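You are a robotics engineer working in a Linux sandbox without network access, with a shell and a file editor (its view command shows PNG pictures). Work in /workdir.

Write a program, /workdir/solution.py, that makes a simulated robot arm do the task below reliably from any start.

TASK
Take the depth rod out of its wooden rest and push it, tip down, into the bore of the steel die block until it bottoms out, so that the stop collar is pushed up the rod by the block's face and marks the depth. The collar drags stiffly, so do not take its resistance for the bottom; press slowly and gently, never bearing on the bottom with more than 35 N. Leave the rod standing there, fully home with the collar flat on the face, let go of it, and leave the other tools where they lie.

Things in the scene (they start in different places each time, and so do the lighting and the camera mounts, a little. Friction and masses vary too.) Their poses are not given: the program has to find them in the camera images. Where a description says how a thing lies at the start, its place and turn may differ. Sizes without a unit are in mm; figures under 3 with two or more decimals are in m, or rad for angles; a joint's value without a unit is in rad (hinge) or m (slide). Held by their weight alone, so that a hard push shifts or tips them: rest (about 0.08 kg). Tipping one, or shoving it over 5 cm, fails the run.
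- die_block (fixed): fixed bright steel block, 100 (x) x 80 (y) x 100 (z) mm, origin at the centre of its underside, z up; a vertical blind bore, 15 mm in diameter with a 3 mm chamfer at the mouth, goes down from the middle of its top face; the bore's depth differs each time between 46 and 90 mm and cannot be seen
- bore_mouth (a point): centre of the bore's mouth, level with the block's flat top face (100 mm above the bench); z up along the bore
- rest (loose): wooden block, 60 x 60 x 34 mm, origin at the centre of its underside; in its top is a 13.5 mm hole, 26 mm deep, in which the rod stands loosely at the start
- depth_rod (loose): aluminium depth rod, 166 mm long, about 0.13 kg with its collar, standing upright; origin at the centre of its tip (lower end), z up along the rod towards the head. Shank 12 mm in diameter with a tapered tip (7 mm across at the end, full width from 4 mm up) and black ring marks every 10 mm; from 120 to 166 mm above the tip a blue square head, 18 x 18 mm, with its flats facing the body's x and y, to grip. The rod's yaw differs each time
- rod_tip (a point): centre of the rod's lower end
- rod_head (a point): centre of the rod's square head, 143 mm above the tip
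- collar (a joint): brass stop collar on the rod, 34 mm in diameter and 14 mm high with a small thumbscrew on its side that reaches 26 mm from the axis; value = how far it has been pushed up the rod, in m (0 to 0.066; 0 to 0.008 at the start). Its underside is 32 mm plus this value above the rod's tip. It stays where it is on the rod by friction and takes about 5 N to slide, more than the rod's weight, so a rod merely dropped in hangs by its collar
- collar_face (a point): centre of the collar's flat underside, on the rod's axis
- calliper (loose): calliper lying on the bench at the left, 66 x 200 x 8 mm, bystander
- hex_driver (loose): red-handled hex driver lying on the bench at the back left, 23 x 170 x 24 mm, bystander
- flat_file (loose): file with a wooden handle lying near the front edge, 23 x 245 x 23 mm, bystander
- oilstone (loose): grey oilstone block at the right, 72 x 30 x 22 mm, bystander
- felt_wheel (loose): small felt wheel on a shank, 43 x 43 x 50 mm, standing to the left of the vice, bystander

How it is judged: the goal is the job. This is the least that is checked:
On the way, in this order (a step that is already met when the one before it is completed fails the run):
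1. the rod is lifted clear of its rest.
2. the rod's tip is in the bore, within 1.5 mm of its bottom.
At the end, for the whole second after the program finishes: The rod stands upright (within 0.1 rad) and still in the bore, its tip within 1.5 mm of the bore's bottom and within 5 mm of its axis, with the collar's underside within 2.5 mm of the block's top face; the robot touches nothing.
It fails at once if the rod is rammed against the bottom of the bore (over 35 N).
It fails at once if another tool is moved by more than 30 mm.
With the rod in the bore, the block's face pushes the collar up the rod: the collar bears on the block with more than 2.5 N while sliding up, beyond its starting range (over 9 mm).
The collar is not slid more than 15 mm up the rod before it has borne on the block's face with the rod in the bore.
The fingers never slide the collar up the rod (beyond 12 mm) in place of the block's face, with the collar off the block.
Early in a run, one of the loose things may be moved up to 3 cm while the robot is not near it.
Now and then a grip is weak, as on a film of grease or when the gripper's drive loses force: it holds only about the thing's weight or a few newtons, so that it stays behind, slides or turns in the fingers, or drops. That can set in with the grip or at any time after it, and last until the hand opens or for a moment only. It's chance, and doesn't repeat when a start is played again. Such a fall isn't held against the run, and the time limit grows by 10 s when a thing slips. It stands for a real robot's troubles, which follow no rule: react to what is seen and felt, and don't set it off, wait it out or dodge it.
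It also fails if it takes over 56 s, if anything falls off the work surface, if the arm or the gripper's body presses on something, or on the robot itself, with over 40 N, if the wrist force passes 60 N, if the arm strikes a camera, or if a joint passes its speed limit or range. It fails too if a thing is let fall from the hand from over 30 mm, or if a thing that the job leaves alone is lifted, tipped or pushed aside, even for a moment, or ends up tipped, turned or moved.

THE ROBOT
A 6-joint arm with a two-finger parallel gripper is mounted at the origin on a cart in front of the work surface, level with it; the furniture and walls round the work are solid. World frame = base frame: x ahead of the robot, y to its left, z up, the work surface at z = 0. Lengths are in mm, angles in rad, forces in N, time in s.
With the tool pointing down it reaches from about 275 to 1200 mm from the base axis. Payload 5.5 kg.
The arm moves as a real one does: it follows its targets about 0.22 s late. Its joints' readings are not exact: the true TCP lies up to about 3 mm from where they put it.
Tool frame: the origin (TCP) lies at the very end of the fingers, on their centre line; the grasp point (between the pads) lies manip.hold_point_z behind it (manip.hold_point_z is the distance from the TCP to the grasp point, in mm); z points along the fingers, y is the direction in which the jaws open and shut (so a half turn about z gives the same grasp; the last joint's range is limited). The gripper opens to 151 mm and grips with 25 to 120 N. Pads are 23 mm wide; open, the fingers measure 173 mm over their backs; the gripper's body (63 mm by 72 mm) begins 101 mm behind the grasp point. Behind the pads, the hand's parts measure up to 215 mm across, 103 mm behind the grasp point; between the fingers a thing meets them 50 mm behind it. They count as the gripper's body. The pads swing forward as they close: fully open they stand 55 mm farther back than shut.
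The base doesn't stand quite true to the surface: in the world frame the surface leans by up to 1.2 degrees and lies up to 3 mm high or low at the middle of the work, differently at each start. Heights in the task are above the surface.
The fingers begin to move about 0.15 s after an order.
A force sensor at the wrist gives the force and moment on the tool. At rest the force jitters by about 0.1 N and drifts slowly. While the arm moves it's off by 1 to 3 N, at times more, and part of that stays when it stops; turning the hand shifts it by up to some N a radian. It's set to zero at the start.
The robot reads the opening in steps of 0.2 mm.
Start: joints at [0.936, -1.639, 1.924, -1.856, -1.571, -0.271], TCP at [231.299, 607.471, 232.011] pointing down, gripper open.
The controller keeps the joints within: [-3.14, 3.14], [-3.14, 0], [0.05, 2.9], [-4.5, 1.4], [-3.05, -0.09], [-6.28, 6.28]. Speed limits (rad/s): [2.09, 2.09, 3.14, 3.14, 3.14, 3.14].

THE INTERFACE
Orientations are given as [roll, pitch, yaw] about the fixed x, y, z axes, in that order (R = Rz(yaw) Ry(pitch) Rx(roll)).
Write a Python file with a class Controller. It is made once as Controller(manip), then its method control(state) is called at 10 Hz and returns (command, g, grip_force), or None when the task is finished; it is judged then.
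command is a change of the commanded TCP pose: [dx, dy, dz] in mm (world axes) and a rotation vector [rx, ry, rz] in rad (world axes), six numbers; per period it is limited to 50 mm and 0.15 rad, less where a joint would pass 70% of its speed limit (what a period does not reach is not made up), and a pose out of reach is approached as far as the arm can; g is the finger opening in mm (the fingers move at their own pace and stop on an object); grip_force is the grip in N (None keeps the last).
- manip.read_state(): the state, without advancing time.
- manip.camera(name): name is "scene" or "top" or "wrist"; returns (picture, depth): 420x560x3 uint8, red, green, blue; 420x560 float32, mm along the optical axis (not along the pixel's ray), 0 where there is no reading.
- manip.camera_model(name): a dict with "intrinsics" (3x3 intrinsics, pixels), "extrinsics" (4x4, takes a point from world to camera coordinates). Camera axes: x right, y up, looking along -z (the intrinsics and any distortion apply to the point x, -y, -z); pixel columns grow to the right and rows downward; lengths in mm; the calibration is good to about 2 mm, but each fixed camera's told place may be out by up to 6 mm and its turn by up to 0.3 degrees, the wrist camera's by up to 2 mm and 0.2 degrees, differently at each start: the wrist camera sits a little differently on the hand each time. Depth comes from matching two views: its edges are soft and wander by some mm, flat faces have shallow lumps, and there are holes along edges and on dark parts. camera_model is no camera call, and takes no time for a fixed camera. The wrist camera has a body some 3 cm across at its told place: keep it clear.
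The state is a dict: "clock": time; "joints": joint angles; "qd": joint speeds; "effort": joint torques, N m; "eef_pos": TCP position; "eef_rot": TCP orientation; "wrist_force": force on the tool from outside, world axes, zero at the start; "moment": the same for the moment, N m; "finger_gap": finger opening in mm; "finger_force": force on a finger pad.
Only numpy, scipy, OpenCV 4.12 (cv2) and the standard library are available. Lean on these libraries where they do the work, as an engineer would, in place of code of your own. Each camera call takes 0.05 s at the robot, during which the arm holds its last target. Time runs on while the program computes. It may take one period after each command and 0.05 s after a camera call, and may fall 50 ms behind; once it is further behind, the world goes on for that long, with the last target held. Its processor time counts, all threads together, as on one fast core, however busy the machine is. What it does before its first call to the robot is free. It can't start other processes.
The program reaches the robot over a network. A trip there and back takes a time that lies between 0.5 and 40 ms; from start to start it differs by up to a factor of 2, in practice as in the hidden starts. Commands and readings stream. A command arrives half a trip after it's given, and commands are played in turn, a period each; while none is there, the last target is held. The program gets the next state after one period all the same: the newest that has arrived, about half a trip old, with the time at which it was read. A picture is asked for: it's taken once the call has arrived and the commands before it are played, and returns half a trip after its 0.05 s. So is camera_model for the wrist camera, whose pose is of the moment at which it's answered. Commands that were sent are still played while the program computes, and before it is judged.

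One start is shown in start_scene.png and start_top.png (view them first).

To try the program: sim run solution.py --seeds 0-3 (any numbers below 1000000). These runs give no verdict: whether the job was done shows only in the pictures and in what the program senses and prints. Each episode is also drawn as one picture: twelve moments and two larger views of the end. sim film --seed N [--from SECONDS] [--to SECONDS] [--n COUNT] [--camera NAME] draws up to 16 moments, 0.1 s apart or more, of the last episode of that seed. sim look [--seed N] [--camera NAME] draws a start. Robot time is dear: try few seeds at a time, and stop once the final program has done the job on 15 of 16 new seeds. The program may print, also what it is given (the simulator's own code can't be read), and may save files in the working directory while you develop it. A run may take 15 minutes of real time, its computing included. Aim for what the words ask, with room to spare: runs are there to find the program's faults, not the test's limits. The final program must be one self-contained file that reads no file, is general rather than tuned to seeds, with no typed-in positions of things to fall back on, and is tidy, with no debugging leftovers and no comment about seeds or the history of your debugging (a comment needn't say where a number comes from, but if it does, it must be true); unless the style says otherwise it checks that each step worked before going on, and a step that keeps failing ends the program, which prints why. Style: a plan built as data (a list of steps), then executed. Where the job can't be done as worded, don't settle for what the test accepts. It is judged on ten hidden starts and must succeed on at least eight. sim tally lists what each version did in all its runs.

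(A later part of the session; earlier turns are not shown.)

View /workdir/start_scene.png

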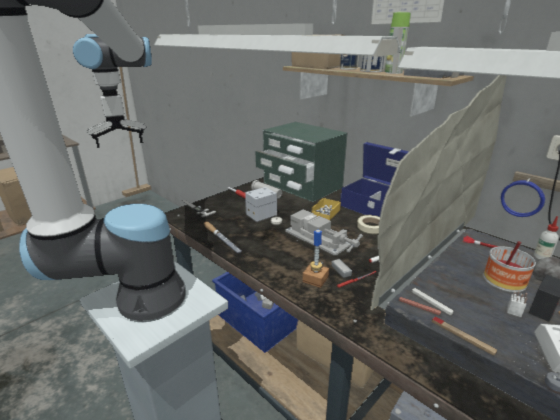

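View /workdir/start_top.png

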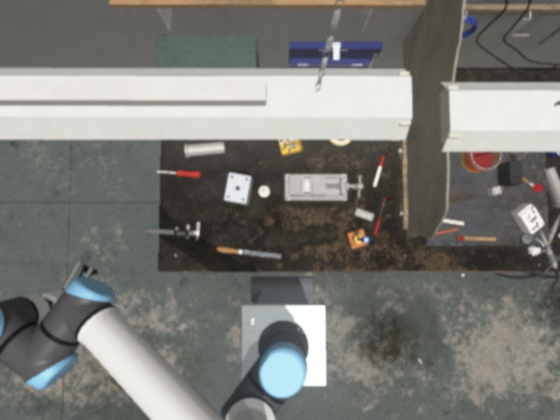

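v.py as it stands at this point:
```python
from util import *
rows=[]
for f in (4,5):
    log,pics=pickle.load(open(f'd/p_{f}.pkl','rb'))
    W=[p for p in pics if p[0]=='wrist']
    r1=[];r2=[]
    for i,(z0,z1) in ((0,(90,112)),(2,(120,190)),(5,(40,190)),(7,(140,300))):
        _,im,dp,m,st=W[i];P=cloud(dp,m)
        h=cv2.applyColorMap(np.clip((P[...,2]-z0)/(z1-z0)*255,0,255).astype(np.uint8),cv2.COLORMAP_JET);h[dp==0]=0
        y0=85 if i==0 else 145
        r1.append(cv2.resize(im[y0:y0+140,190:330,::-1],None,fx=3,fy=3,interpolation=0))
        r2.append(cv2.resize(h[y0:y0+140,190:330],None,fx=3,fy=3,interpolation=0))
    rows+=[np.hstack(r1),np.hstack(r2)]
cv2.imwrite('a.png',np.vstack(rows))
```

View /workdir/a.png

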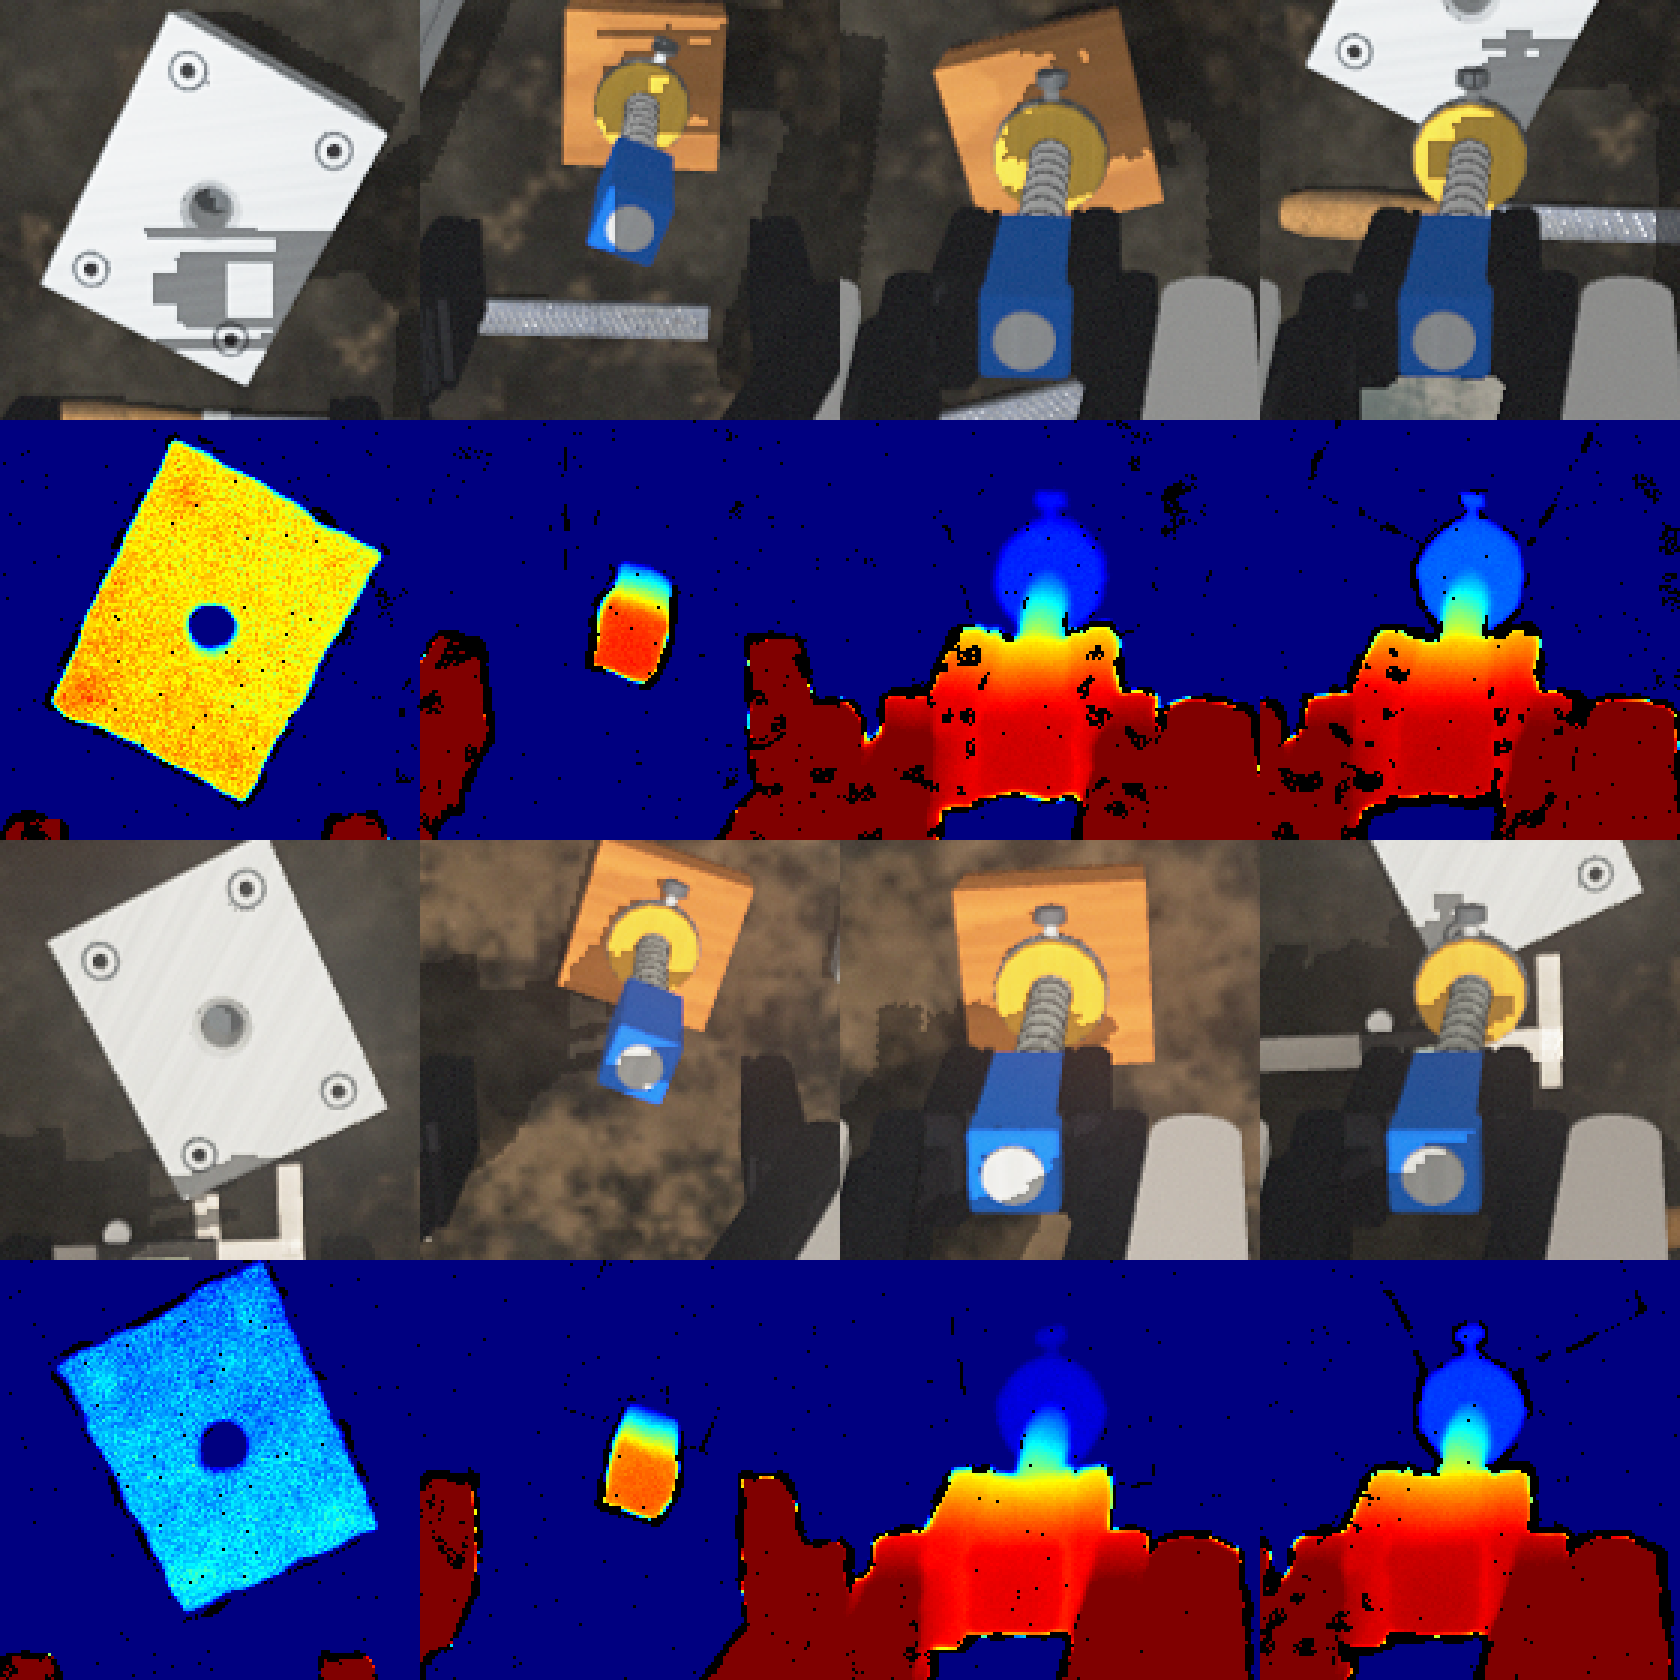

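```bash
cd /workdir; cat > part1.py <<'E'
"""Take the depth rod from its rest and press it home in the die block's bore.

The job is the list PLAN at the end of the file. Each step checks its own result and,
if that is bad, names the step from which to try again. Lengths in mm, forces in N.
"""
import itertools
from collections import Counter, namedtuple

import cv2
import numpy as np
from scipy.optimize import least_squares
from scipy.spatial.transform import Rotation

# The rod, measured from its tip.
HEAD_AT = 143.0
HEAD_HALF = np.array([9.0, 9.0, 23.0])
COLLAR_RADIUS, COLLAR_HEIGHT = 17.0, 14.0
COLLAR_LOWEST = 32.0
# The block.
BLOCK_SIZE = np.array([100.0, 80.0])
BLOCK_HEIGHT = 100.0
BORE_DEPTHS = (46.0, 90.0)

X, Y, Z = np.eye(3)


class StepFailed(Exception):
    """A step did not have the result that it should have."""


# ---------------------------------------------------------------- geometry

def unit(v):
    return v / np.linalg.norm(v)


def angle_between(a, b):
    return np.arccos(np.clip(unit(a) @ unit(b), -1, 1))


def across(v, axis):
    """The part of v at right angles to a unit axis."""
    return v - np.multiply.outer(v @ axis, axis)


def axes_from(z, x):
    """The rotation matrix with this z axis whose x axis is nearest to x."""
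    z = unit(z)
    x = unit(across(x, z))
    return np.column_stack([x, np.cross(z, x), z])


def turn(rotvec):
    return cv2.Rodrigues(np.asarray(rotvec, float))[0]


class Pose(namedtuple("Pose", "R p")):
    def __matmul__(self, other):
        return Pose(self.R @ other.R, self.R @ other.p + self.p)

    def inverse(self):
        return Pose(self.R.T, -self.R.T @ self.p)

    def apply(self, points):
        return points @ self.R.T + self.p

    def shifted(self, offset):
        return Pose(self.R, self.p + offset)


class Plane(namedtuple("Plane", "normal offset")):
    def height(self, points):
        return points @ self.normal - self.offset


class Rod(namedtuple("Rod", "pose collar")):
    """The pose of the rod's head centre, and its collar's underside above the tip."""

    @property
    def axis(self):
        return self.pose.R[:, 2]

    @property
    def head(self):
        return self.pose.p

    @property
    def tip(self):
        return self.head - HEAD_AT * self.axis

    def seen_from(self, frame):
        return Rod(frame.inverse() @ self.pose, self.collar)

    def carried_by(self, frame):
        return Rod(frame @ self.pose, self.collar)


# -------------------------------------------------------------- perception

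def camera_pose(model):
    matrix = np.linalg.inv(model["extrinsics"])
    return Pose(matrix[:3, :3], matrix[:3, 3])


class View:
    """One picture, with the world point of every pixel."""

    def __init__(self, image, depth, intrinsics, pose):
        self.image, self.depth, self.K, self.pose = image, depth, intrinsics, pose
        self.hsv = cv2.cvtColor(image, cv2.COLOR_RGB2HSV)
        self.valid = depth > 0
        rows, cols = depth.shape
        u = ((np.arange(cols) - self.K[0, 2]) / self.K[0, 0]).astype(np.float32)
        v = ((self.K[1, 2] - np.arange(rows)) / self.K[1, 1]).astype(np.float32)
        local = cv2.merge([depth * u, depth * v[:, None], -depth])
        self.points = cv2.transform(local, np.column_stack(pose))

    def project(self, points):
        q = (points - self.pose.p) @ self.pose.R
        return q[..., :2] / q[..., 2:] * [-self.K[0, 0], self.K[1, 1]] + self.K[:2, 2]

    def blobs(self, mask, least):
        """(pixels, world points) of each patch of a mask with enough depth readings."""
        count, labels, stats, _ = cv2.connectedComponentsWithStats(mask.astype(np.uint8))
        for i in np.flatnonzero(stats[1:, 4] >= least) + 1:
            left, top, width, height, _ = stats[i]
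            v, u = np.nonzero(labels[top:top + height, left:left + width] == i)
            v, u = v + top, u + left
            points = self.points[v, u][self.valid[v, u]]
            if len(points) >= least:
                yield np.column_stack([u, v]).astype(np.int32), points

    def blue(self):
        return cv2.inRange(self.hsv, (100, 120, 30), (120, 255, 255))

    def brass(self):
        return cv2.inRange(self.hsv, (18, 125, 50), (34, 255, 255))


def thinned(points, count):
    return points[np.linspace(0, len(points) - 1, min(count, len(points))).astype(int)]


def fit_bench(view):
    """The work surface: the plane that holds most of the points near z = 0."""
    points = view.points[::5, ::5][view.valid[::5, ::5]].astype(float)
    plane = Plane(Z, 0.0)
    for band in (20, 10, 5, 3, 3):
        near = points[np.abs(plane.height(points)) < band]
        if len(near) < 200:
            raise StepFailed("the work surface is not in view")
        centre = near.mean(0)
        normal = np.linalg.eigh(np.cov(near.T))[1][:, 0]
        normal *= np.sign(normal[2])
        plane = Plane(normal, centre @ normal)
    return plane


def find_block(view, bench, near=None):
    """The pose of the block's top face: a flat patch of its size at its height."""
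    height = bench.height(view.points)
    best, best_miss = None, 30.0
    for _, points in view.blobs(view.valid & (np.abs(height - BLOCK_HEIGHT) < 9), 150):
        centre, size, angle = cv2.minAreaRect(np.ascontiguousarray(points[:, :2]))
        if size[0] < size[1]:
            size, angle = size[::-1], angle + 90
        heights = bench.height(points)
        miss = np.abs(size - BLOCK_SIZE).sum() + 2 * abs(np.median(heights) - BLOCK_HEIGHT)
        if miss < best_miss and (near is None or np.linalg.norm(centre - near[:2]) < 40):
            p = np.array([*centre, 0.0])
            p[2] = (np.median(heights) - bench.height(p)) / bench.normal[2]
            best, best_miss = Pose(axes_from(bench.normal, turn(np.radians(angle) * Z)[:, 0]), p), miss
    if best is None:
        raise StepFailed("no die block in view")
    return best


def find_bore(view, face):
    """The bore's mouth: the hole in the face, refined by the four screws round it."""
    local = face.inverse().apply(view.points[view.valid & (np.abs(
        Plane(face.R[:, 2], face.R[:, 2] @ face.p).height(view.points)) < 3)])
    radius = np.linalg.norm(local[:, :2], axis=1)
    if np.sum(radius < 4) > 0.01 * np.sum(radius < 30):
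        raise StepFailed("no hole in the middle of the block")
    grey = cv2.cvtColor(view.image, cv2.COLOR_RGB2GRAY).astype(np.float32)
    spots = np.log((cv2.GaussianBlur(grey, (0, 0), 3.0) + 5) / (cv2.GaussianBlur(grey, (0, 0), 1.2) + 5))
    patch = np.stack(np.meshgrid(*[np.arange(-6, 6.1, 0.25)] * 2, [0.0]), -1).reshape(-1, 3)
    screws = []
    for corner in itertools.product((-1, 1), repeat=2):
        points = face.apply(patch + [*(corner * (BLOCK_SIZE / 2 - 13)), 0])
        pixels = view.project(points).astype(np.float32)
        darkness = cv2.remap(spots, pixels[None], None, cv2.INTER_LINEAR)[0]
        screws.append(points[darkness >= 0.7 * darkness.max()].mean(0) if darkness.max() > 0 else face.p)
    diagonals = np.array([screws[0] + screws[3], screws[1] + screws[2]]) / 2
    agree = np.linalg.norm(diagonals[0] - diagonals[1]) < 1.2
    return diagonals.mean(0) if agree and np.linalg.norm(diagonals[0] - face.p) < 3 else face.p


def find_heads(view, bench, least):
    """Blue patches of about the size of the rod's head, above the work surface."""
    for pixels, points in view.blobs(view.blue(), least):
        centre = np.median(points, axis=0)
        spread = np.percentile(np.linalg.norm(points - centre, axis=1), 70)
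        focal_range = np.linalg.norm(centre - view.pose.p) / view.K[0, 0]
        area = len(pixels) * focal_range ** 2
        if spread < 32 and 100 < area < 1800 and 0 < bench.height(centre) < 400:
            yield pixels, centre


HEAD_CORNERS = np.array(list(itertools.product((-1, 1), repeat=3))) * HEAD_HALF
FAN = np.array([[np.cos(a), np.sin(a)] for a in np.linspace(0, 2 * np.pi, 32, endpoint=False)])
COLLAR_RIM = np.column_stack([COLLAR_RADIUS * FAN, np.zeros(len(FAN))])


def outline(pixels):
    """How far a shape reaches in each direction of the picture."""
    return (pixels @ FAN.T).max(0)


def inner_points(view, pixels):
    """World points within the hull of some pixels, away from the unreliable edges."""
    mask = np.zeros(view.valid.shape, np.uint8)
    cv2.fillConvexPoly(mask, cv2.convexHull(pixels), 1)
    return view.points[(cv2.erode(mask, np.ones((5, 5), np.uint8)) > 0) & view.valid]


def find_collar(view, head):
    """Pixels and world points of the brass within a rod's length of the head."""
    found = [(pixels, points) for pixels, points in view.blobs(view.brass(), 12)
             if 25 < np.linalg.norm(np.median(points, axis=0) - head) < 135]
    if not found:
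        return None
    centre = np.median(max(found, key=lambda blob: len(blob[1]))[1], axis=0)
    parts = [blob for blob in found if np.linalg.norm(np.median(blob[1], axis=0) - centre) < 30]
    return np.vstack([blob[0] for blob in parts]), np.vstack([blob[1] for blob in parts])


def find_rod(view, bench, near, within, guess=None):
    """Fit the rod's head and collar to their outlines and depths; None if it is not there."""
    heads = [(np.linalg.norm(centre - near), i, pixels, centre)
             for i, (pixels, centre) in enumerate(find_heads(view, bench, 80))]
    if not heads or min(heads)[0] > within:
        return None
    _, _, pixels, centre = min(heads)
    head_outline, head_points = outline(pixels), thinned(inner_points(view, pixels), 120)
    collar = find_collar(view, centre)
    if collar is None or len(head_points) < 20:
        return None
    collar_centre = np.median(collar[1], axis=0)
    collar_outline = outline(collar[0])
    collar_points = thinned(collar[1][np.linalg.norm(collar[1] - collar_centre, axis=1) < 28], 40)
    # The shank hides the collar on the side of the head.
    unhidden = FAN @ unit(view.project(centre) - view.project(collar_centre)) < 0.75

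    def solid_distance(excess):
        return np.linalg.norm(np.maximum(excess, 0), axis=1) + np.minimum(excess.max(1), 0)

    def misfit(x, R0):
        pose = Pose(turn(x[3:6] / 100) @ R0, x[:3])
        box = solid_distance(np.abs((head_points - pose.p) @ pose.R) - HEAD_HALF)
        edge = head_outline - x[7] - outline(view.project(pose.apply(HEAD_CORNERS)))
        middle = x[6] + COLLAR_HEIGHT / 2 - HEAD_AT
        q = (collar_points - pose.p) @ pose.R
        disc = solid_distance(np.column_stack([np.hypot(q[:, 0], q[:, 1]) - COLLAR_RADIUS,
                                               np.abs(q[:, 2] - middle) - COLLAR_HEIGHT / 2]))
        upper, lower = (outline(view.project(pose.apply(COLLAR_RIM + (middle + s * COLLAR_HEIGHT / 2) * Z)))
                        for s in (1, -1))
        # The dark knurl may cover any part of the collar's side.
        rim = collar_outline - x[8]
        rim = (rim - np.clip(rim, upper, np.maximum(upper, lower)))[unhidden]
        return np.concatenate([0.6 * box, edge, 0.6 * disc, rim, x[7:9]])

    if guess is None:
        axis = unit(centre - collar_centre)
        start = centre + 10 * unit(centre - view.pose.p)
        R0 = axes_from(axis, view.pose.R[:, 0] + 0.1 * view.pose.R[:, 1])
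        turns = [R0 @ turn(a * Z) for a in (0, np.pi / 4)]
    else:
        start, turns = guess.head, [guess.pose.R]
    x0 = np.r_[start, 0, 0, 0, HEAD_AT - COLLAR_HEIGHT - np.linalg.norm(start - collar_centre), 0, 0]
    fit, R0 = min(((least_squares(misfit, x0, args=(R0,), loss="soft_l1", f_scale=0.5, ftol=2e-3,
                                  max_nfev=25), R0) for R0 in turns), key=lambda f: f[0].cost)
    if np.percentile(np.abs(fit.fun), 75) > 1.5:
        return None
    return Rod(Pose(turn(fit.x[3:6] / 100) @ R0, fit.x[:3]), fit.x[6])

E
cat > t.py <<'E'
from part1 import *
import pickle,time
np.set_printoptions(precision=2,suppress=True,linewidth=170)
for f in (4,5):
    log,pics=pickle.load(open(f'd/p_{f}.pkl','rb'))
    for i,(n,im,dp,m,st) in enumerate(pics):
        t=time.process_time();v=View(im,dp,m['intrinsics'],camera_pose(m));b=fit_bench(v)
        print(i,n,b.normal*100,round(b.offset,1),'t',round(time.process_time()-t,3))
        if n!='wrist':
            print('  heads',[c for _,c in find_heads(v,b,4)])
        try:
            face=find_block(v,b);print('  block',face.p,end=' ')
            if n=='wrist':print(find_bore(v,face),end='')
            print()
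        except StepFailed as e:print(e)
        if n=='wrist':
            t=time.process_time();r=find_rod(v,b,st['eef_pos'],300);t=time.process_time()-t
            if r:
                H=Pose(Rotation.from_euler('xyz',st['eef_rot']).as_matrix(),st['eef_pos']);h=r.seen_from(H)
                t2=time.process_time();find_rod(v,b,st['eef_pos'],300,r);t2=time.process_time()-t2
                print('  rod',r.head,r.tip,round(r.collar,1),'yaw',round(np.degrees(np.arctan2(r.pose.R[1,0],r.pose.R[0,0]))%90,1),'hand',h.head,h.tip,round(t,3),round(t2,3))
            else:print('  no rod')
E
OMP_NUM_THREADS=1 python3 t.py
```

```text
0 top [ 0.17 -1.18 99.99] 5.6 t 0.013
  heads []
  block [477.07 186.41 105.24] 
1 scene [ 0.46 -1.56 99.99] 12.6 t 0.004
  heads [array([457.62,  54.95, 152.8 ], dtype=float32)]
  block [463.86 172.97 110.33] 
2 wrist [ 0.44 -1.8  99.98] 3.1 t 0.005
  block [471.87 187.95 104.46] [472.89 188.12 104.46]
  rod [458.18  61.11 153.81] [456.67  62.62  10.83] 38.3 yaw 70.6 hand [ 11.56 124.08  76.18] [ 10.06 122.57 219.17] 0.041 0.016
3 wrist [ 0.35 -1.88 99.98] 3.7 t 0.005
  block [473.98 189.1  105.69] [474.49 188.19 105.68]
  rod [459.12  61.07 154.95] [458.24  63.33  11.97] 38.2 yaw 68.9 hand [25.16  2.06 75.06] [ 24.27  -0.21 218.04] 0.048 0.018
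4 wrist [ 0.35 -1.87 99.98] 3.6 t 0.005
  block [473.76 189.25 105.56] [474.46 188.56 105.55]
  rod [459.4   61.26 154.74] [457.48  64.04  11.78] 38.2 yaw 69.1 hand [-4.31  1.36 45.39] [ -6.22  -1.42 188.35] 0.059 0.017
5 wrist [ 0.25 -1.87 99.98] 3.2 t 0.006
  block [473.39 189.81 105.68] [473.39 189.81 105.68]
  rod [459.37  61.69 154.95] [458.04  64.45  11.99] 38.6 yaw 69.1 hand [-1.37 -0.39 45.05] [ -3.45  -2.64 188.02] 0.06 0.02
6 wrist [ 0.24 -1.87 99.98] 3.0 t 0.006
  block [472.74 188.4  105.6 ] [472.74 188.4  105.6 ]
  rod [459.76  60.92 154.88] [458.6   63.85  11.91] 38.1 yaw 68.8 hand [ -0.75   0.23 -21.72] [ -2.72  -2.23 121.24] 0.052 0.015
7 wrist [ 0.26 -1.88 99.98] 3.2 t 0.006
  block [471.63 187.14 105.62] [471.63 187.14 105.62]
  rod [460.1   61.12 154.91] [458.96  63.1   11.93] 38.5 yaw 74.1 hand [ -0.81   0.03 -21.66] [ -2.6   -1.5  121.32] 0.061 0.017
8 wrist [ 0.25 -1.87 99.98] 3.2 t 0.005
  block [473.84 189.59 105.67] [474.61 189.12 105.66]
  rod [459.75  61.01 266.17] [458.19  63.16 123.19] 38.8 yaw 72.6 hand [ -0.7    0.15 -21.47] [ -2.8   -1.44 121.5 ] 0.057 0.017
9 wrist [ 0.47 -1.79 99.98] 3.2 t 0.005
  block [472.01 188.54 104.54] [472.01 188.54 104.54]
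  rod [435.98 184.7  266.43] [433.47 186.14 123.46] 38.1 yaw 0.3 hand [ -0.66  -0.   -21.56] [ -3.13  -1.45 121.41] 0.042 0.017
10 wrist [ 0.44 -1.8  99.98] 3.0 t 0.005
  block [472.42 187.91 104.47] [472.42 187.91 104.47]
  rod [475.69 185.01 261.54] [474.3  186.28 118.55] 38.1 yaw 1.3 hand [ -0.68  -0.01 -21.66] [ -2.03  -1.28 121.33] 0.061 0.018
11 scene [ 0.36 -1.48 99.99] 12.0 t 0.004
  heads [array([462.88, 175.8 , 274.79], dtype=float32)]
  block [469.31 180.8  110.48] 
0 top [ 1.54 -0.24 99.99] 5.7 t 0.007
  heads []
  block [528.56 363.47  97.  ] 
1 scene [ 1.3  -0.32 99.99] 8.0 t 0.004
  heads [array([1076.31,  -40.24,  109.18], dtype=float32), array([1019.14,  -19.93,   51.75], dtype=float32), array([ 472.02, -205.6 ,  148.89], dtype=float32)]
no die block in view
2 wrist [ 2.19 -0.27 99.98] 6.7 t 0.005
  block [529.93 361.09  96.64] [531.04 360.82  96.61]
  no rod
3 wrist [ 1.72 -0.53 99.98] 7.7 t 0.005
no die block in view
  rod [ 473.03 -202.94  151.02] [ 470.22 -202.3     8.05] 31.5 yaw 64.9 hand [24.24  4.39 78.98] [ 21.44   3.75 221.95] 0.056 0.016
4 wrist [ 1.74 -0.51 99.98] 7.7 t 0.006
no die block in view
  rod [ 472.88 -202.82  150.76] [ 470.35 -202.33    7.78] 32.0 yaw 69.8 hand [-5.74  4.12 49.36] [ -8.27   3.64 192.33] 0.044 0.017
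5 wrist [ 1.7  -0.53 99.98] 7.7 t 0.006
no die block in view
  rod [ 473.45 -202.28  151.14] [ 470.22 -201.12    8.18] 31.6 yaw 70.9 hand [-0.53 -0.56 48.87] [ -3.96  -0.43 191.83] 0.06 0.022
6 wrist [ 1.72 -0.54 99.98] 7.9 t 0.005
no die block in view
  rod [ 473.7  -202.79  151.11] [ 470.76 -201.92    8.14] 31.7 yaw 70.6 hand [ -0.08  -0.19 -21.95] [ -3.12   0.11 121.02] 0.059 0.017
7 wrist [ 1.73 -0.55 99.98] 8.0 t 0.006
no die block in view
  rod [ 474.77 -201.75  151.05] [ 471.35 -201.61    8.09] 32.0 yaw 69.3 hand [  0.22  -1.7  -21.82] [ -3.1   -0.59 121.14] 0.057 0.017
8 wrist [ 1.69 -0.52 99.98] 7.5 t 0.005
no die block in view
  rod [ 474.52 -201.35  266.58] [ 470.56 -200.76  123.64] 32.0 yaw 69.8 hand [  0.22  -1.81 -21.92] [ -3.64  -0.87 121.02] 0.062 0.017
9 wrist [ 2.18 -0.25 99.98] 6.7 t 0.005
  block [529.54 361.24  96.59] [529.54 361.24  96.59]
  rod [488.02 363.04 266.81] [484.47 362.12 123.86] 31.7 yaw 1.9 hand [  0.13  -1.85 -21.98] [ -3.37  -0.94 120.98] 0.041 0.019
10 wrist [ 2.18 -0.26 99.98] 6.7 t 0.005
  block [529.68 361.48  96.66] [529.68 361.48  96.66]
  rod [527.89 363.1  261.6 ] [524.83 362.07 118.64] 32.1 yaw 2.0 hand [  0.18  -1.82 -21.75] [ -2.84  -0.8  121.21] 0.061 0.017
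11 scene [ 1.36 -0.26 99.99] 7.7 t 0.004
  heads [array([523.  , 364.  , 271.24], dtype=float32), array([1055.94,  -30.36,  213.24], dtype=float32), array([953.88, -23.67,  62.44], dtype=float32)]
  block [531.65 351.19  98.16]
```

```bash
cd /workdir; cat > part2.py <<'E'

# ------------------------------------------------------------------- robot

PERIOD = 0.1
OPEN_GAP = 60.0
GRIP_FORCE = 60.0
BUMP_FORCE = 20.0


class Robot:
    """Motions are generators that yield one command per control period."""

    def __init__(self, manip):
        self.manip = manip
        self.update(manip.read_state())
        self.target = self.hand
        self.gap = OPEN_GAP
        model = manip.camera_model("wrist")
        self.wrist_intrinsics = model["intrinsics"]
        self.wrist_mount = self.hand.inverse() @ camera_pose(model)

    def update(self, state):
        self.state = state
        self.hand = Pose(Rotation.from_euler("xyz", state["eef_rot"]).as_matrix(), np.array(state["eef_pos"]))
        self.force = np.array(state["wrist_force"])

    def look(self, name="wrist"):
        image, depth = self.manip.camera(name)
        if name == "wrist":
            return View(image, depth, self.wrist_intrinsics, self.hand @ self.wrist_mount)
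        model = self.manip.camera_model(name)
        return View(image, depth, model["intrinsics"], camera_pose(model))

    def nudge(self, shift=np.zeros(3), rotvec=np.zeros(3)):
        self.target = Pose(turn(rotvec) @ self.target.R, self.target.p + shift)
        yield np.r_[shift, rotvec]

    def wait(self, periods):
        for _ in range(periods):
            yield from self.nudge()

    def move(self, goal, speed=400.0, settle=True, watch=None):
        """A smooth straight move, given up at a bump or when `watch` raises."""
        shift = goal.p - self.target.p
        rotvec = Rotation.from_matrix(goal.R @ self.target.R.T).as_rotvec()
        distance = np.linalg.norm(shift)
        seconds = max(1.5 * distance / speed, 1.5 * np.linalg.norm(rotvec) / 1.3, np.sqrt(2 * distance / speed) / 2)
        t = np.linspace(0, 1, int(np.ceil(seconds / PERIOD)) + 2)
        before = self.force
        for share in np.diff(t * t * (3 - 2 * t)):
            yield from self.nudge(share * shift, share * rotvec)
            if np.linalg.norm(self.force) > max(BUMP_FORCE, np.linalg.norm(before) + 5):
                yield from self.nudge(self.hand.p - self.target.p - 3 * unit(shift + 1e-9))
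                yield from self.wait(3)
                raise StepFailed("the hand bumped into something")
            if watch:
                watch()
        if settle:
            yield from self.settle()

    def settle(self):
        for i in range(12):
            yield from self.nudge()
            if i >= 2 and np.abs(self.state["qd"]).max() < 0.006:
                break
        if np.linalg.norm(self.hand.p - self.target.p) > 3 or \
                Rotation.from_matrix(self.hand.R @ self.target.R.T).magnitude() > 0.02:
            self.target = self.hand
            raise StepFailed("the arm did not reach its goal")

    def set_gap(self, gap):
        """Work the fingers and wait until they stand still."""
        self.gap = gap
        yield from self.wait(3)
        for _ in range(15):
            before = self.state["finger_gap"]
            yield from self.nudge()
            if abs(self.state["finger_gap"] - before) < 0.3:
                break


# --------------------------------------------------------------------- job

GRIP_DEPTH = 21.0      # the fingers' ends pass the head's centre by this much
SLIP_LIMIT = 3.0
PRESS_SPEED = 3.0
BOTTOM_FORCE = 13.0


def hand_down(p):
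    return Pose(axes_from(-Z, X), p)


class Job:
    def __init__(self, robot):
        self.robot = robot
        self.bench = self.block = self.mouth = None
        self.rod_near = None
        self.rod = None
        self.held = None

    def depth_of(self, rod):
        return (self.mouth.p - rod.tip) @ self.mouth.R[:, 2]

    def see_held(self):
        hand = self.robot.hand
        guess = self.held.carried_by(hand)
        rod = find_rod(self.robot.look(), self.bench, guess.head, 60, guess)
        if rod is None:
            raise StepFailed("rod not in hand")
        return rod.seen_from(hand)

    def survey(self):
        top = self.robot.look("top")
        self.bench = fit_bench(top)
        self.block = find_block(top, self.bench)
        scene = self.robot.look("scene")
        heads = [c for _, c in find_heads(scene, self.bench, 8) if 275 < np.hypot(*c[:2]) < 800 and 120 < self.bench.height(c) < 190]
        self.rod_near = heads[0]
        yield from ()

    def locate_bore(self):
        yield from self.robot.move(hand_down(self.block.p + [-30, 0, 125]))
        view = self.robot.look()
        self.bench = fit_bench(view)
        face = find_block(view, self.bench, self.block.p)
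        self.mouth = Pose(face.R, find_bore(view, face))
        print('mouth', self.mouth.p, face.p)

    def locate_rod(self):
        yield from self.robot.move(hand_down(self.rod_near + [-15, 0, 70]))
        self.rod = find_rod(self.robot.look(), self.bench, self.rod_near, 80)

    def grip_pose(self):
        x = max((s * self.rod.pose.R[:, i] for i in (0, 1) for s in (1, -1)), key=lambda v: v @ X)
        return Pose(axes_from(-self.rod.axis, x), self.rod.head - GRIP_DEPTH * self.rod.axis)

    def grip(self):
        r = self.robot
        yield from r.move(self.grip_pose().shifted(55 * self.rod.axis))
        self.rod = find_rod(r.look(), self.bench, self.rod.head, 50, self.rod)
        yield from r.move(self.grip_pose(), 150)
        yield from r.set_gap(0)
        self.held = self.rod.seen_from(r.hand)
        self.held = self.see_held()
        print('held', self.held.head, self.held.tip, self.held.collar)

    def lift(self):
        r = self.robot
        yield from r.move(r.target.shifted(18 * self.rod.axis), 100)
        h = self.see_held(); print('held', h.head, h.tip)
        yield from r.move(r.target.shifted(115 * self.rod.axis), 250)
        h = self.see_held(); print('held', h.head, h.tip)

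    def over_bore(self, height):
        n = self.mouth.R[:, 2]
        R = axes_from(-n, X) @ axes_from(-self.held.axis, X).T
        return Pose(R, self.mouth.p + height * n - R @ self.held.tip)

    def carry(self):
        r = self.robot
        yield from r.move(self.over_bore(35), 350)
        self.held = h = self.see_held(); print('held', h.head, h.tip)
        yield from r.move(self.over_bore(4), 150)

    def press(self):
        r = self.robot
        n = self.mouth.R[:, 2]
        zero = r.force
        for i in range(300):
            d = self.depth_of(self.held.carried_by(r.hand))
            dc = self.depth_of(self.held.carried_by(r.target))
            f = r.force - zero
            print('%.2f %.2f %.2f' % (r.state['clock'], d, dc), f)
            if f @ n > BOTTOM_FORCE or dc > 94:
                break
            v = 10 if dc < 42 else PRESS_SPEED
            yield from r.nudge(-n * v * PERIOD)
        yield from r.nudge(n * 0.6)
        for i in range(8):
            d = self.depth_of(self.held.carried_by(r.hand))
            dc = self.depth_of(self.held.carried_by(r.target))
            print('%.2f %.2f %.2f' % (r.state['clock'], d, dc), r.force - zero)
            yield from r.nudge()
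        h = self.see_held(); print('held', h.head, h.tip, h.collar)
        yield from r.set_gap(OPEN_GAP)
        self.rod = h.carried_by(r.hand)
        yield from r.move(r.target.shifted(60 * n), 200)
        rod = find_rod(r.look(), self.bench, self.rod.head, 50, self.rod)
        print(rod and (self.depth_of(rod), rod.collar, rod.tip - self.mouth.p, rod.axis))


class Controller:
    def __init__(self, manip):
        self.robot = Robot(manip)
        self.commands = self.run(Job(self.robot))

    def run(self, job):
        for s in (job.survey, job.locate_bore, job.locate_rod, job.grip, job.lift, job.carry, job.press):
            yield from s()
            print(s.__name__, self.robot.state['clock'])

    def control(self, state):
        self.robot.update(state)
        command = next(self.commands, None)
        return None if command is None else (command, self.robot.gap, GRIP_FORCE)
E
cat > dbg.py <<'E'


import pickle, os, traceback, time
np.set_printoptions(precision=2, suppress=True, linewidth=170)
_Base = Controller
_look = Robot.look
_pics, _log = [], []
def _l(self, name="wrist"):
    v = _look(self, name)
    _pics.append((name, v.image, v.depth, v.K, tuple(v.pose), self.state))
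    return v
Robot.look = _l
class Controller(_Base):
    def control(self, state):
        _log.append((state, self.robot.target.p))
        try:
            out = super().control(state)
        except Exception:
            print(traceback.format_exc()); out = None
        if out is None:
            f = 'd/r_%d.pkl' % len(os.listdir('d'))
            print('saved', f)
            pickle.dump((_log, _pics), open(f, 'wb'))
        return out
E
cat part1.py part2.py dbg.py > dev.py; sim run dev.py --seeds 2-3
```

```text
seed 2: ran (7.13 s)
  peaks (forces smoothed over 0.04 s; joint_speed as a share of its limit): {'wrist_N': 1.34, 'joint_speed': 0.35}
  printed:
    survey 0.0083
    mouth [560.17 159.43 102.36] [559.32 159.56 102.36]
    locate_bore 2.8333
    locate_rod 4.7
    Traceback (most recent call last):
      File "/workdir/dev.py", line 509, in control
        out = super().control(state)
      File "/workdir/dev.py", line 491, in control
        command = next(self.commands, None)
      File "/workdir/dev.py", line 486, in run
        yield from s()
      File "/workdir/dev.py", line 428, in grip
        yield from r.move(self.grip_pose(), 150)
                          ~~~~~~~~~~~~~~^^
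      File "/workdir/dev.py", line 421, in grip_pose
        x = max((s * self.rod.pose.R[:, i] for i in (0, 1) for s in (1, -1)), key=lambda v: v @ X)
      File "/workdir/dev.py", line 421, in <genexpr>
        x = max((s * self.rod.pose.R[:, i] for i in (0, 1) for s in (1, -1)), key=lambda v: v @ X)
                     ^^^^^^^^^^^^^
    AttributeError: 'NoneType' object has no attribute 'pose'
    
    saved d/r_6.pkl
seed 3: ran (32.3 s)
  peaks (forces smoothed over 0.04 s; joint_speed as a share of its limit): {'wrist_N': 16.26, 'joint_speed': 0.4}
  printed:
    survey 0.0083
    mouth [359.77 251.52  96.49] [359.77 251.52  96.49]
    locate_bore 2.3333
    locate_rod 4.4917
    held [  0.36  -0.26 -20.7 ] [  0.53   0.21 122.3 ] 33.467098309209966
    grip 8.1167
    held [  0.35  -0.27 -20.57] [  0.94   0.06 122.43]
    held [  0.29  -0.3  -20.43] [  1.06   0.13 122.56]
    lift 10.6417
    held [  0.37  -0.26 -20.33] [  1.11   0.28 122.67]
    carry 14.175
    14.18 -4.11 -4.00 [0. 0. 0.]
    14.28 -3.95 -3.00 [-0.06  0.12 -0.  ]
    14.38 -3.57 -2.00 [-0.    0.1   0.12]
    14.47 -2.88 -1.00 [-0.01 -0.11  0.03]
    14.57 -2.00 -0.00 [-0.2  -0.12  0.05]
    14.68 -1.07 1.00 [-0.23 -0.17 -0.14]
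    14.78 -0.07 2.00 [-0.11 -0.    0.05]
    14.88 0.90 3.00 [-0.11 -0.12  0.06]
    14.97 1.90 4.00 [-0.23  0.04 -0.  ]
    15.07 2.91 5.00 [-0.2  -0.4   0.04]
    15.18 3.90 6.00 [ 0.16 -0.02  0.31]
    15.28 4.90 7.00 [-0.24 -0.09  0.08]
    15.38 5.90 8.00 [0.16 0.07 0.13]
    15.47 6.90 9.00 [ 0.03 -0.02 -0.07]
    15.57 7.90 10.00 [ 0.04 -0.2  -0.2 ]
    15.68 8.90 11.00 [0.3  0.09 0.11]
    15.78 9.89 12.00 [ 0.29 -0.   -0.06]
    15.88 10.89 13.00 [ 0.1  -0.19 -0.02]
    15.97 11.89 14.00 [ 0.26 -0.33  0.07]
    16.07 12.88 15.00 [-0.33 -0.05 -0.51]
    16.18 13.90 16.00 [ 0.08 -0.29 -0.13]
    16.27 14.90 17.00 [ 0.04 -0.09  0.16]
    16.38 15.90 18.00 [-0.08 -0.27  0.15]
    16.48 16.89 19.00 [-0.13 -0.11  0.09]
    16.57 17.88 20.00 [-0.04 -0.06  0.07]
    16.68 18.90 21.00 [-0.2  -0.15  0.06]
    16.77 19.89 22.00 [-0.03 -0.16 -0.14]
    16.88 20.90 23.00 [-0.05  0.19 -0.3 ]
    16.98 21.89 24.00 [-0.02  0.16  0.17]
    17.07 22.89 25.00 [0.03 0.13 0.18]
    17.18 23.89 26.00 [ 0.19  0.25 -0.1 ]
    17.27 24.89 27.00 [ 0.19 -0.25 -0.29]
    17.38 25.89 28.00 [ 0.11 -0.14  0.06]
    17.48 26.90 29.00 [ 0.02 -0.07 -0.06]
    17.57 27.90 30.00 [-0.14  0.11  0.03]
    17.68 28.90 31.00 [ 0.11 -0.29  0.16]
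    17.77 29.89 32.00 [0.24 0.15 0.01]
    17.88 30.88 33.00 [-0.09  0.14  0.  ]
    17.98 31.89 34.00 [0.13 0.07 0.1 ]
    18.07 32.89 35.00 [-0.06 -0.02 -0.02]
    18.18 33.82 36.00 [ 0.17 -0.26  5.57]
    18.27 34.49 37.00 [-0.69 -0.17  5.51]
    18.38 35.48 38.00 [-0.75 -0.09  5.45]
    18.48 36.48 39.00 [-0.83 -0.17  5.27]
    18.57 37.48 40.00 [-0.69 -0.13  5.31]
    18.68 38.48 41.00 [-0.89  0.02  5.27]
    18.77 39.47 42.00 [-0.82 -0.21  5.24]
    18.88 40.46 42.30 [-0.81  0.05  5.29]
    18.98 41.23 42.60 [-0.79 -0.14  5.37]
    19.07 41.77 42.90 [-0.69 -0.18  5.29]
    19.18 42.16 43.20 [-0.8  -0.32  5.37]
    19.27 42.51 43.50 [-0.87 -0.19  5.47]
    19.38 42.83 43.80 [-0.89 -0.32  5.5 ]
    19.48 43.14 44.10 [-0.72 -0.31  5.4 ]
    19.57 43.44 44.40 [-0.72 -0.29  5.36]
    19.68 43.75 44.70 [-0.69 -0.17  5.46]
    19.77 44.05 45.00 [-0.67 -0.47  5.49]
    19.88 44.34 45.30 [-0.55 -0.09  5.43]
    19.98 44.64 45.60 [-0.8  -0.08  5.59]
    20.07 44.95 45.90 [-0.79  0.06  5.36]
    20.18 45.25 46.20 [-0.82 -0.22  5.27]
    20.27 45.55 46.50 [-0.91 -0.18  5.39]
    20.38 45.84 46.80 [-1.03 -0.13  5.36]
    20.48 46.16 47.10 [-0.87 -0.22  5.27]
    20.57 46.44 47.40 [-0.82 -0.33  5.27]
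    20.68 46.74 47.70 [-0.88 -0.27  5.39]
    20.77 47.05 48.00 [-0.95 -0.34  5.31]
    20.88 47.35 48.30 [-0.72 -0.13  5.44]
    20.98 47.65 48.60 [-0.68 -0.14  5.27]
    21.07 47.94 48.90 [-0.83 -0.21  5.37]
    21.18 48.25 49.20 [-0.72 -0.31  5.27]
    21.27 48.54 49.50 [-0.75 -0.28  5.27]
    21.38 48.84 49.80 [-0.81 -0.41  5.44]
    21.48 49.14 50.10 [-0.67 -0.14  5.48]
    21.57 49.44 50.40 [-0.8 -0.2  5.4]
    21.68 49.76 50.70 [-0.86 -0.31  5.45]
    21.77 50.04 51.00 [-0.69 -0.19  5.44]
    21.88 50.34 51.30 [-0.55 -0.21  5.49]
    21.98 50.64 51.60 [-0.7  -0.24  5.4 ]
    22.07 50.96 51.90 [-0.68 -0.24  5.26]
    22.18 51.24 52.20 [-0.68 -0.34  5.4 ]
    22.27 51.55 52.50 [-0.75 -0.29  5.41]
    22.38 51.85 52.80 [-0.73 -0.06  5.47]
    22.48 52.14 53.10 [-0.83 -0.18  5.47]
    22.57 52.45 53.40 [-0.74 -0.34  5.42]
    22.68 52.74 53.70 [-0.87 -0.51  5.43]
    22.77 53.04 54.00 [-0.63 -0.21  5.31]
    22.88 53.35 54.30 [-0.63 -0.22  5.3 ]
    22.98 53.65 54.60 [-0.56 -0.16  5.5 ]
    23.07 53.94 54.90 [-0.57 -0.13  5.26]
    23.18 54.25 55.20 [-0.71 -0.34  5.36]
    23.27 54.55 55.50 [-0.47 -0.2   5.3 ]
    23.38 54.84 55.80 [-0.35 -0.36  5.4 ]
    23.48 55.14 56.10 [-0.53 -0.24  5.27]
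    23.57 55.45 56.40 [-0.57 -0.26  5.19]
    23.68 55.74 56.70 [-0.66 -0.22  5.31]
    23.77 56.04 57.00 [-0.63 -0.29  5.42]
    23.88 56.35 57.30 [-0.73 -0.16  5.42]
    23.98 56.64 57.60 [-0.77 -0.3   5.45]
    24.07 56.96 57.90 [-0.58 -0.21  5.27]
    24.18 57.24 58.20 [-0.65 -0.24  5.33]
    24.27 57.55 58.50 [-0.8  -0.14  5.32]
    24.38 57.84 58.80 [-0.63 -0.24  5.37]
    24.48 58.14 59.10 [-0.75 -0.28  5.35]
    24.57 58.44 59.40 [-0.82 -0.26  5.45]
    24.68 58.74 59.70 [-0.48 -0.4   5.33]
    24.77 59.05 60.00 [-0.58 -0.45  5.44]
    24.88 59.34 60.30 [-0.67 -0.25  5.32]
    24.98 59.65 60.60 [-0.61 -0.18  5.31]
    25.07 59.94 60.90 [-0.62 -0.26  5.27]
    25.18 60.25 61.20 [-0.7  -0.16  5.32]
    25.27 60.54 61.50 [-0.57 -0.26  5.33]
    25.38 60.84 61.80 [-0.54 -0.34  5.29]
    25.48 61.14 62.10 [-0.55 -0.39  5.44]
    25.57 61.44 62.40 [-0.73 -0.31  5.34]
    25.68 61.74 62.70 [-0.57 -0.48  5.47]
    25.77 62.04 63.00 [-0.67 -0.31  5.5 ]
    25.88 62.34 63.30 [-0.69 -0.41  5.45]
    25.98 62.63 63.60 [-0.54 -0.48  5.18]
    26.07 62.94 63.90 [-0.73 -0.39  5.18]
    26.18 63.25 64.20 [-0.4  -0.23  5.31]
    26.27 63.55 64.50 [-0.57 -0.23  5.28]
    26.38 63.83 64.80 [-0.48 -0.47  5.33]
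    26.48 64.14 65.10 [-0.6  -0.33  5.36]
    26.57 64.44 65.40 [-0.63 -0.46  5.34]
    26.68 64.74 65.70 [-0.53 -0.34  5.29]
    26.77 65.04 66.00 [-0.47 -0.49  5.23]
    26.88 65.34 66.30 [-0.55 -0.46  5.34]
    26.98 65.64 66.60 [-0.55 -0.56  5.38]
    27.07 65.93 66.90 [-0.61 -0.59  5.32]
    27.18 66.24 67.20 [-0.45 -0.66  5.24]
    27.27 66.55 67.50 [-0.76 -0.47  5.32]
    27.38 66.83 67.80 [-0.58 -0.6   5.39]
    27.48 67.14 68.10 [-0.69 -0.47  5.2 ]
    27.57 67.45 68.40 [-0.6  -0.61  5.04]
    27.68 67.74 68.70 [-0.68 -0.64  5.27]
    27.77 68.04 69.00 [-0.65 -0.76  5.31]
    27.88 68.34 69.30 [-0.53 -0.76  5.12]
    27.98 68.52 69.60 [-1.02 -0.88  8.45]
    28.07 68.60 69.90 [-1.74 -0.97 11.88]
    28.18 68.66 70.20 [-2.35 -1.08 15.09]
    28.27 68.72 69.60 [-2.91 -1.42 17.71]
    28.38 68.69 69.60 [-2.38 -1.26 16.15]
    28.48 68.68 69.60 [-1.75 -1.03 14.65]
    28.57 68.67 69.60 [-1.54 -0.87 13.97]
    28.68 68.68 69.60 [-1.56 -0.87 13.78]
    28.77 68.67 69.60 [-1.49 -0.88 13.68]
    28.88 68.67 69.60 [-1.56 -0.87 13.63]
    28.98 68.66 69.60 [-1.59 -0.83 13.61]
    held [  0.32  -0.3  -20.45] [  0.91   0.63 122.54] 68.57441280535724
    (np.float64(68.18151732964712), np.float64(68.30085138824056), array([  2.78,   0.87, -68.14]), array([-0.02, -0.01,  1.  ]))
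    press 30.9333
    saved d/r_7.pkl
seed 2 drawn, picture: /workdir/pics/film_8_2.png
seed 3 drawn, picture: /workdir/pics/film_8_3.png
2 run
```

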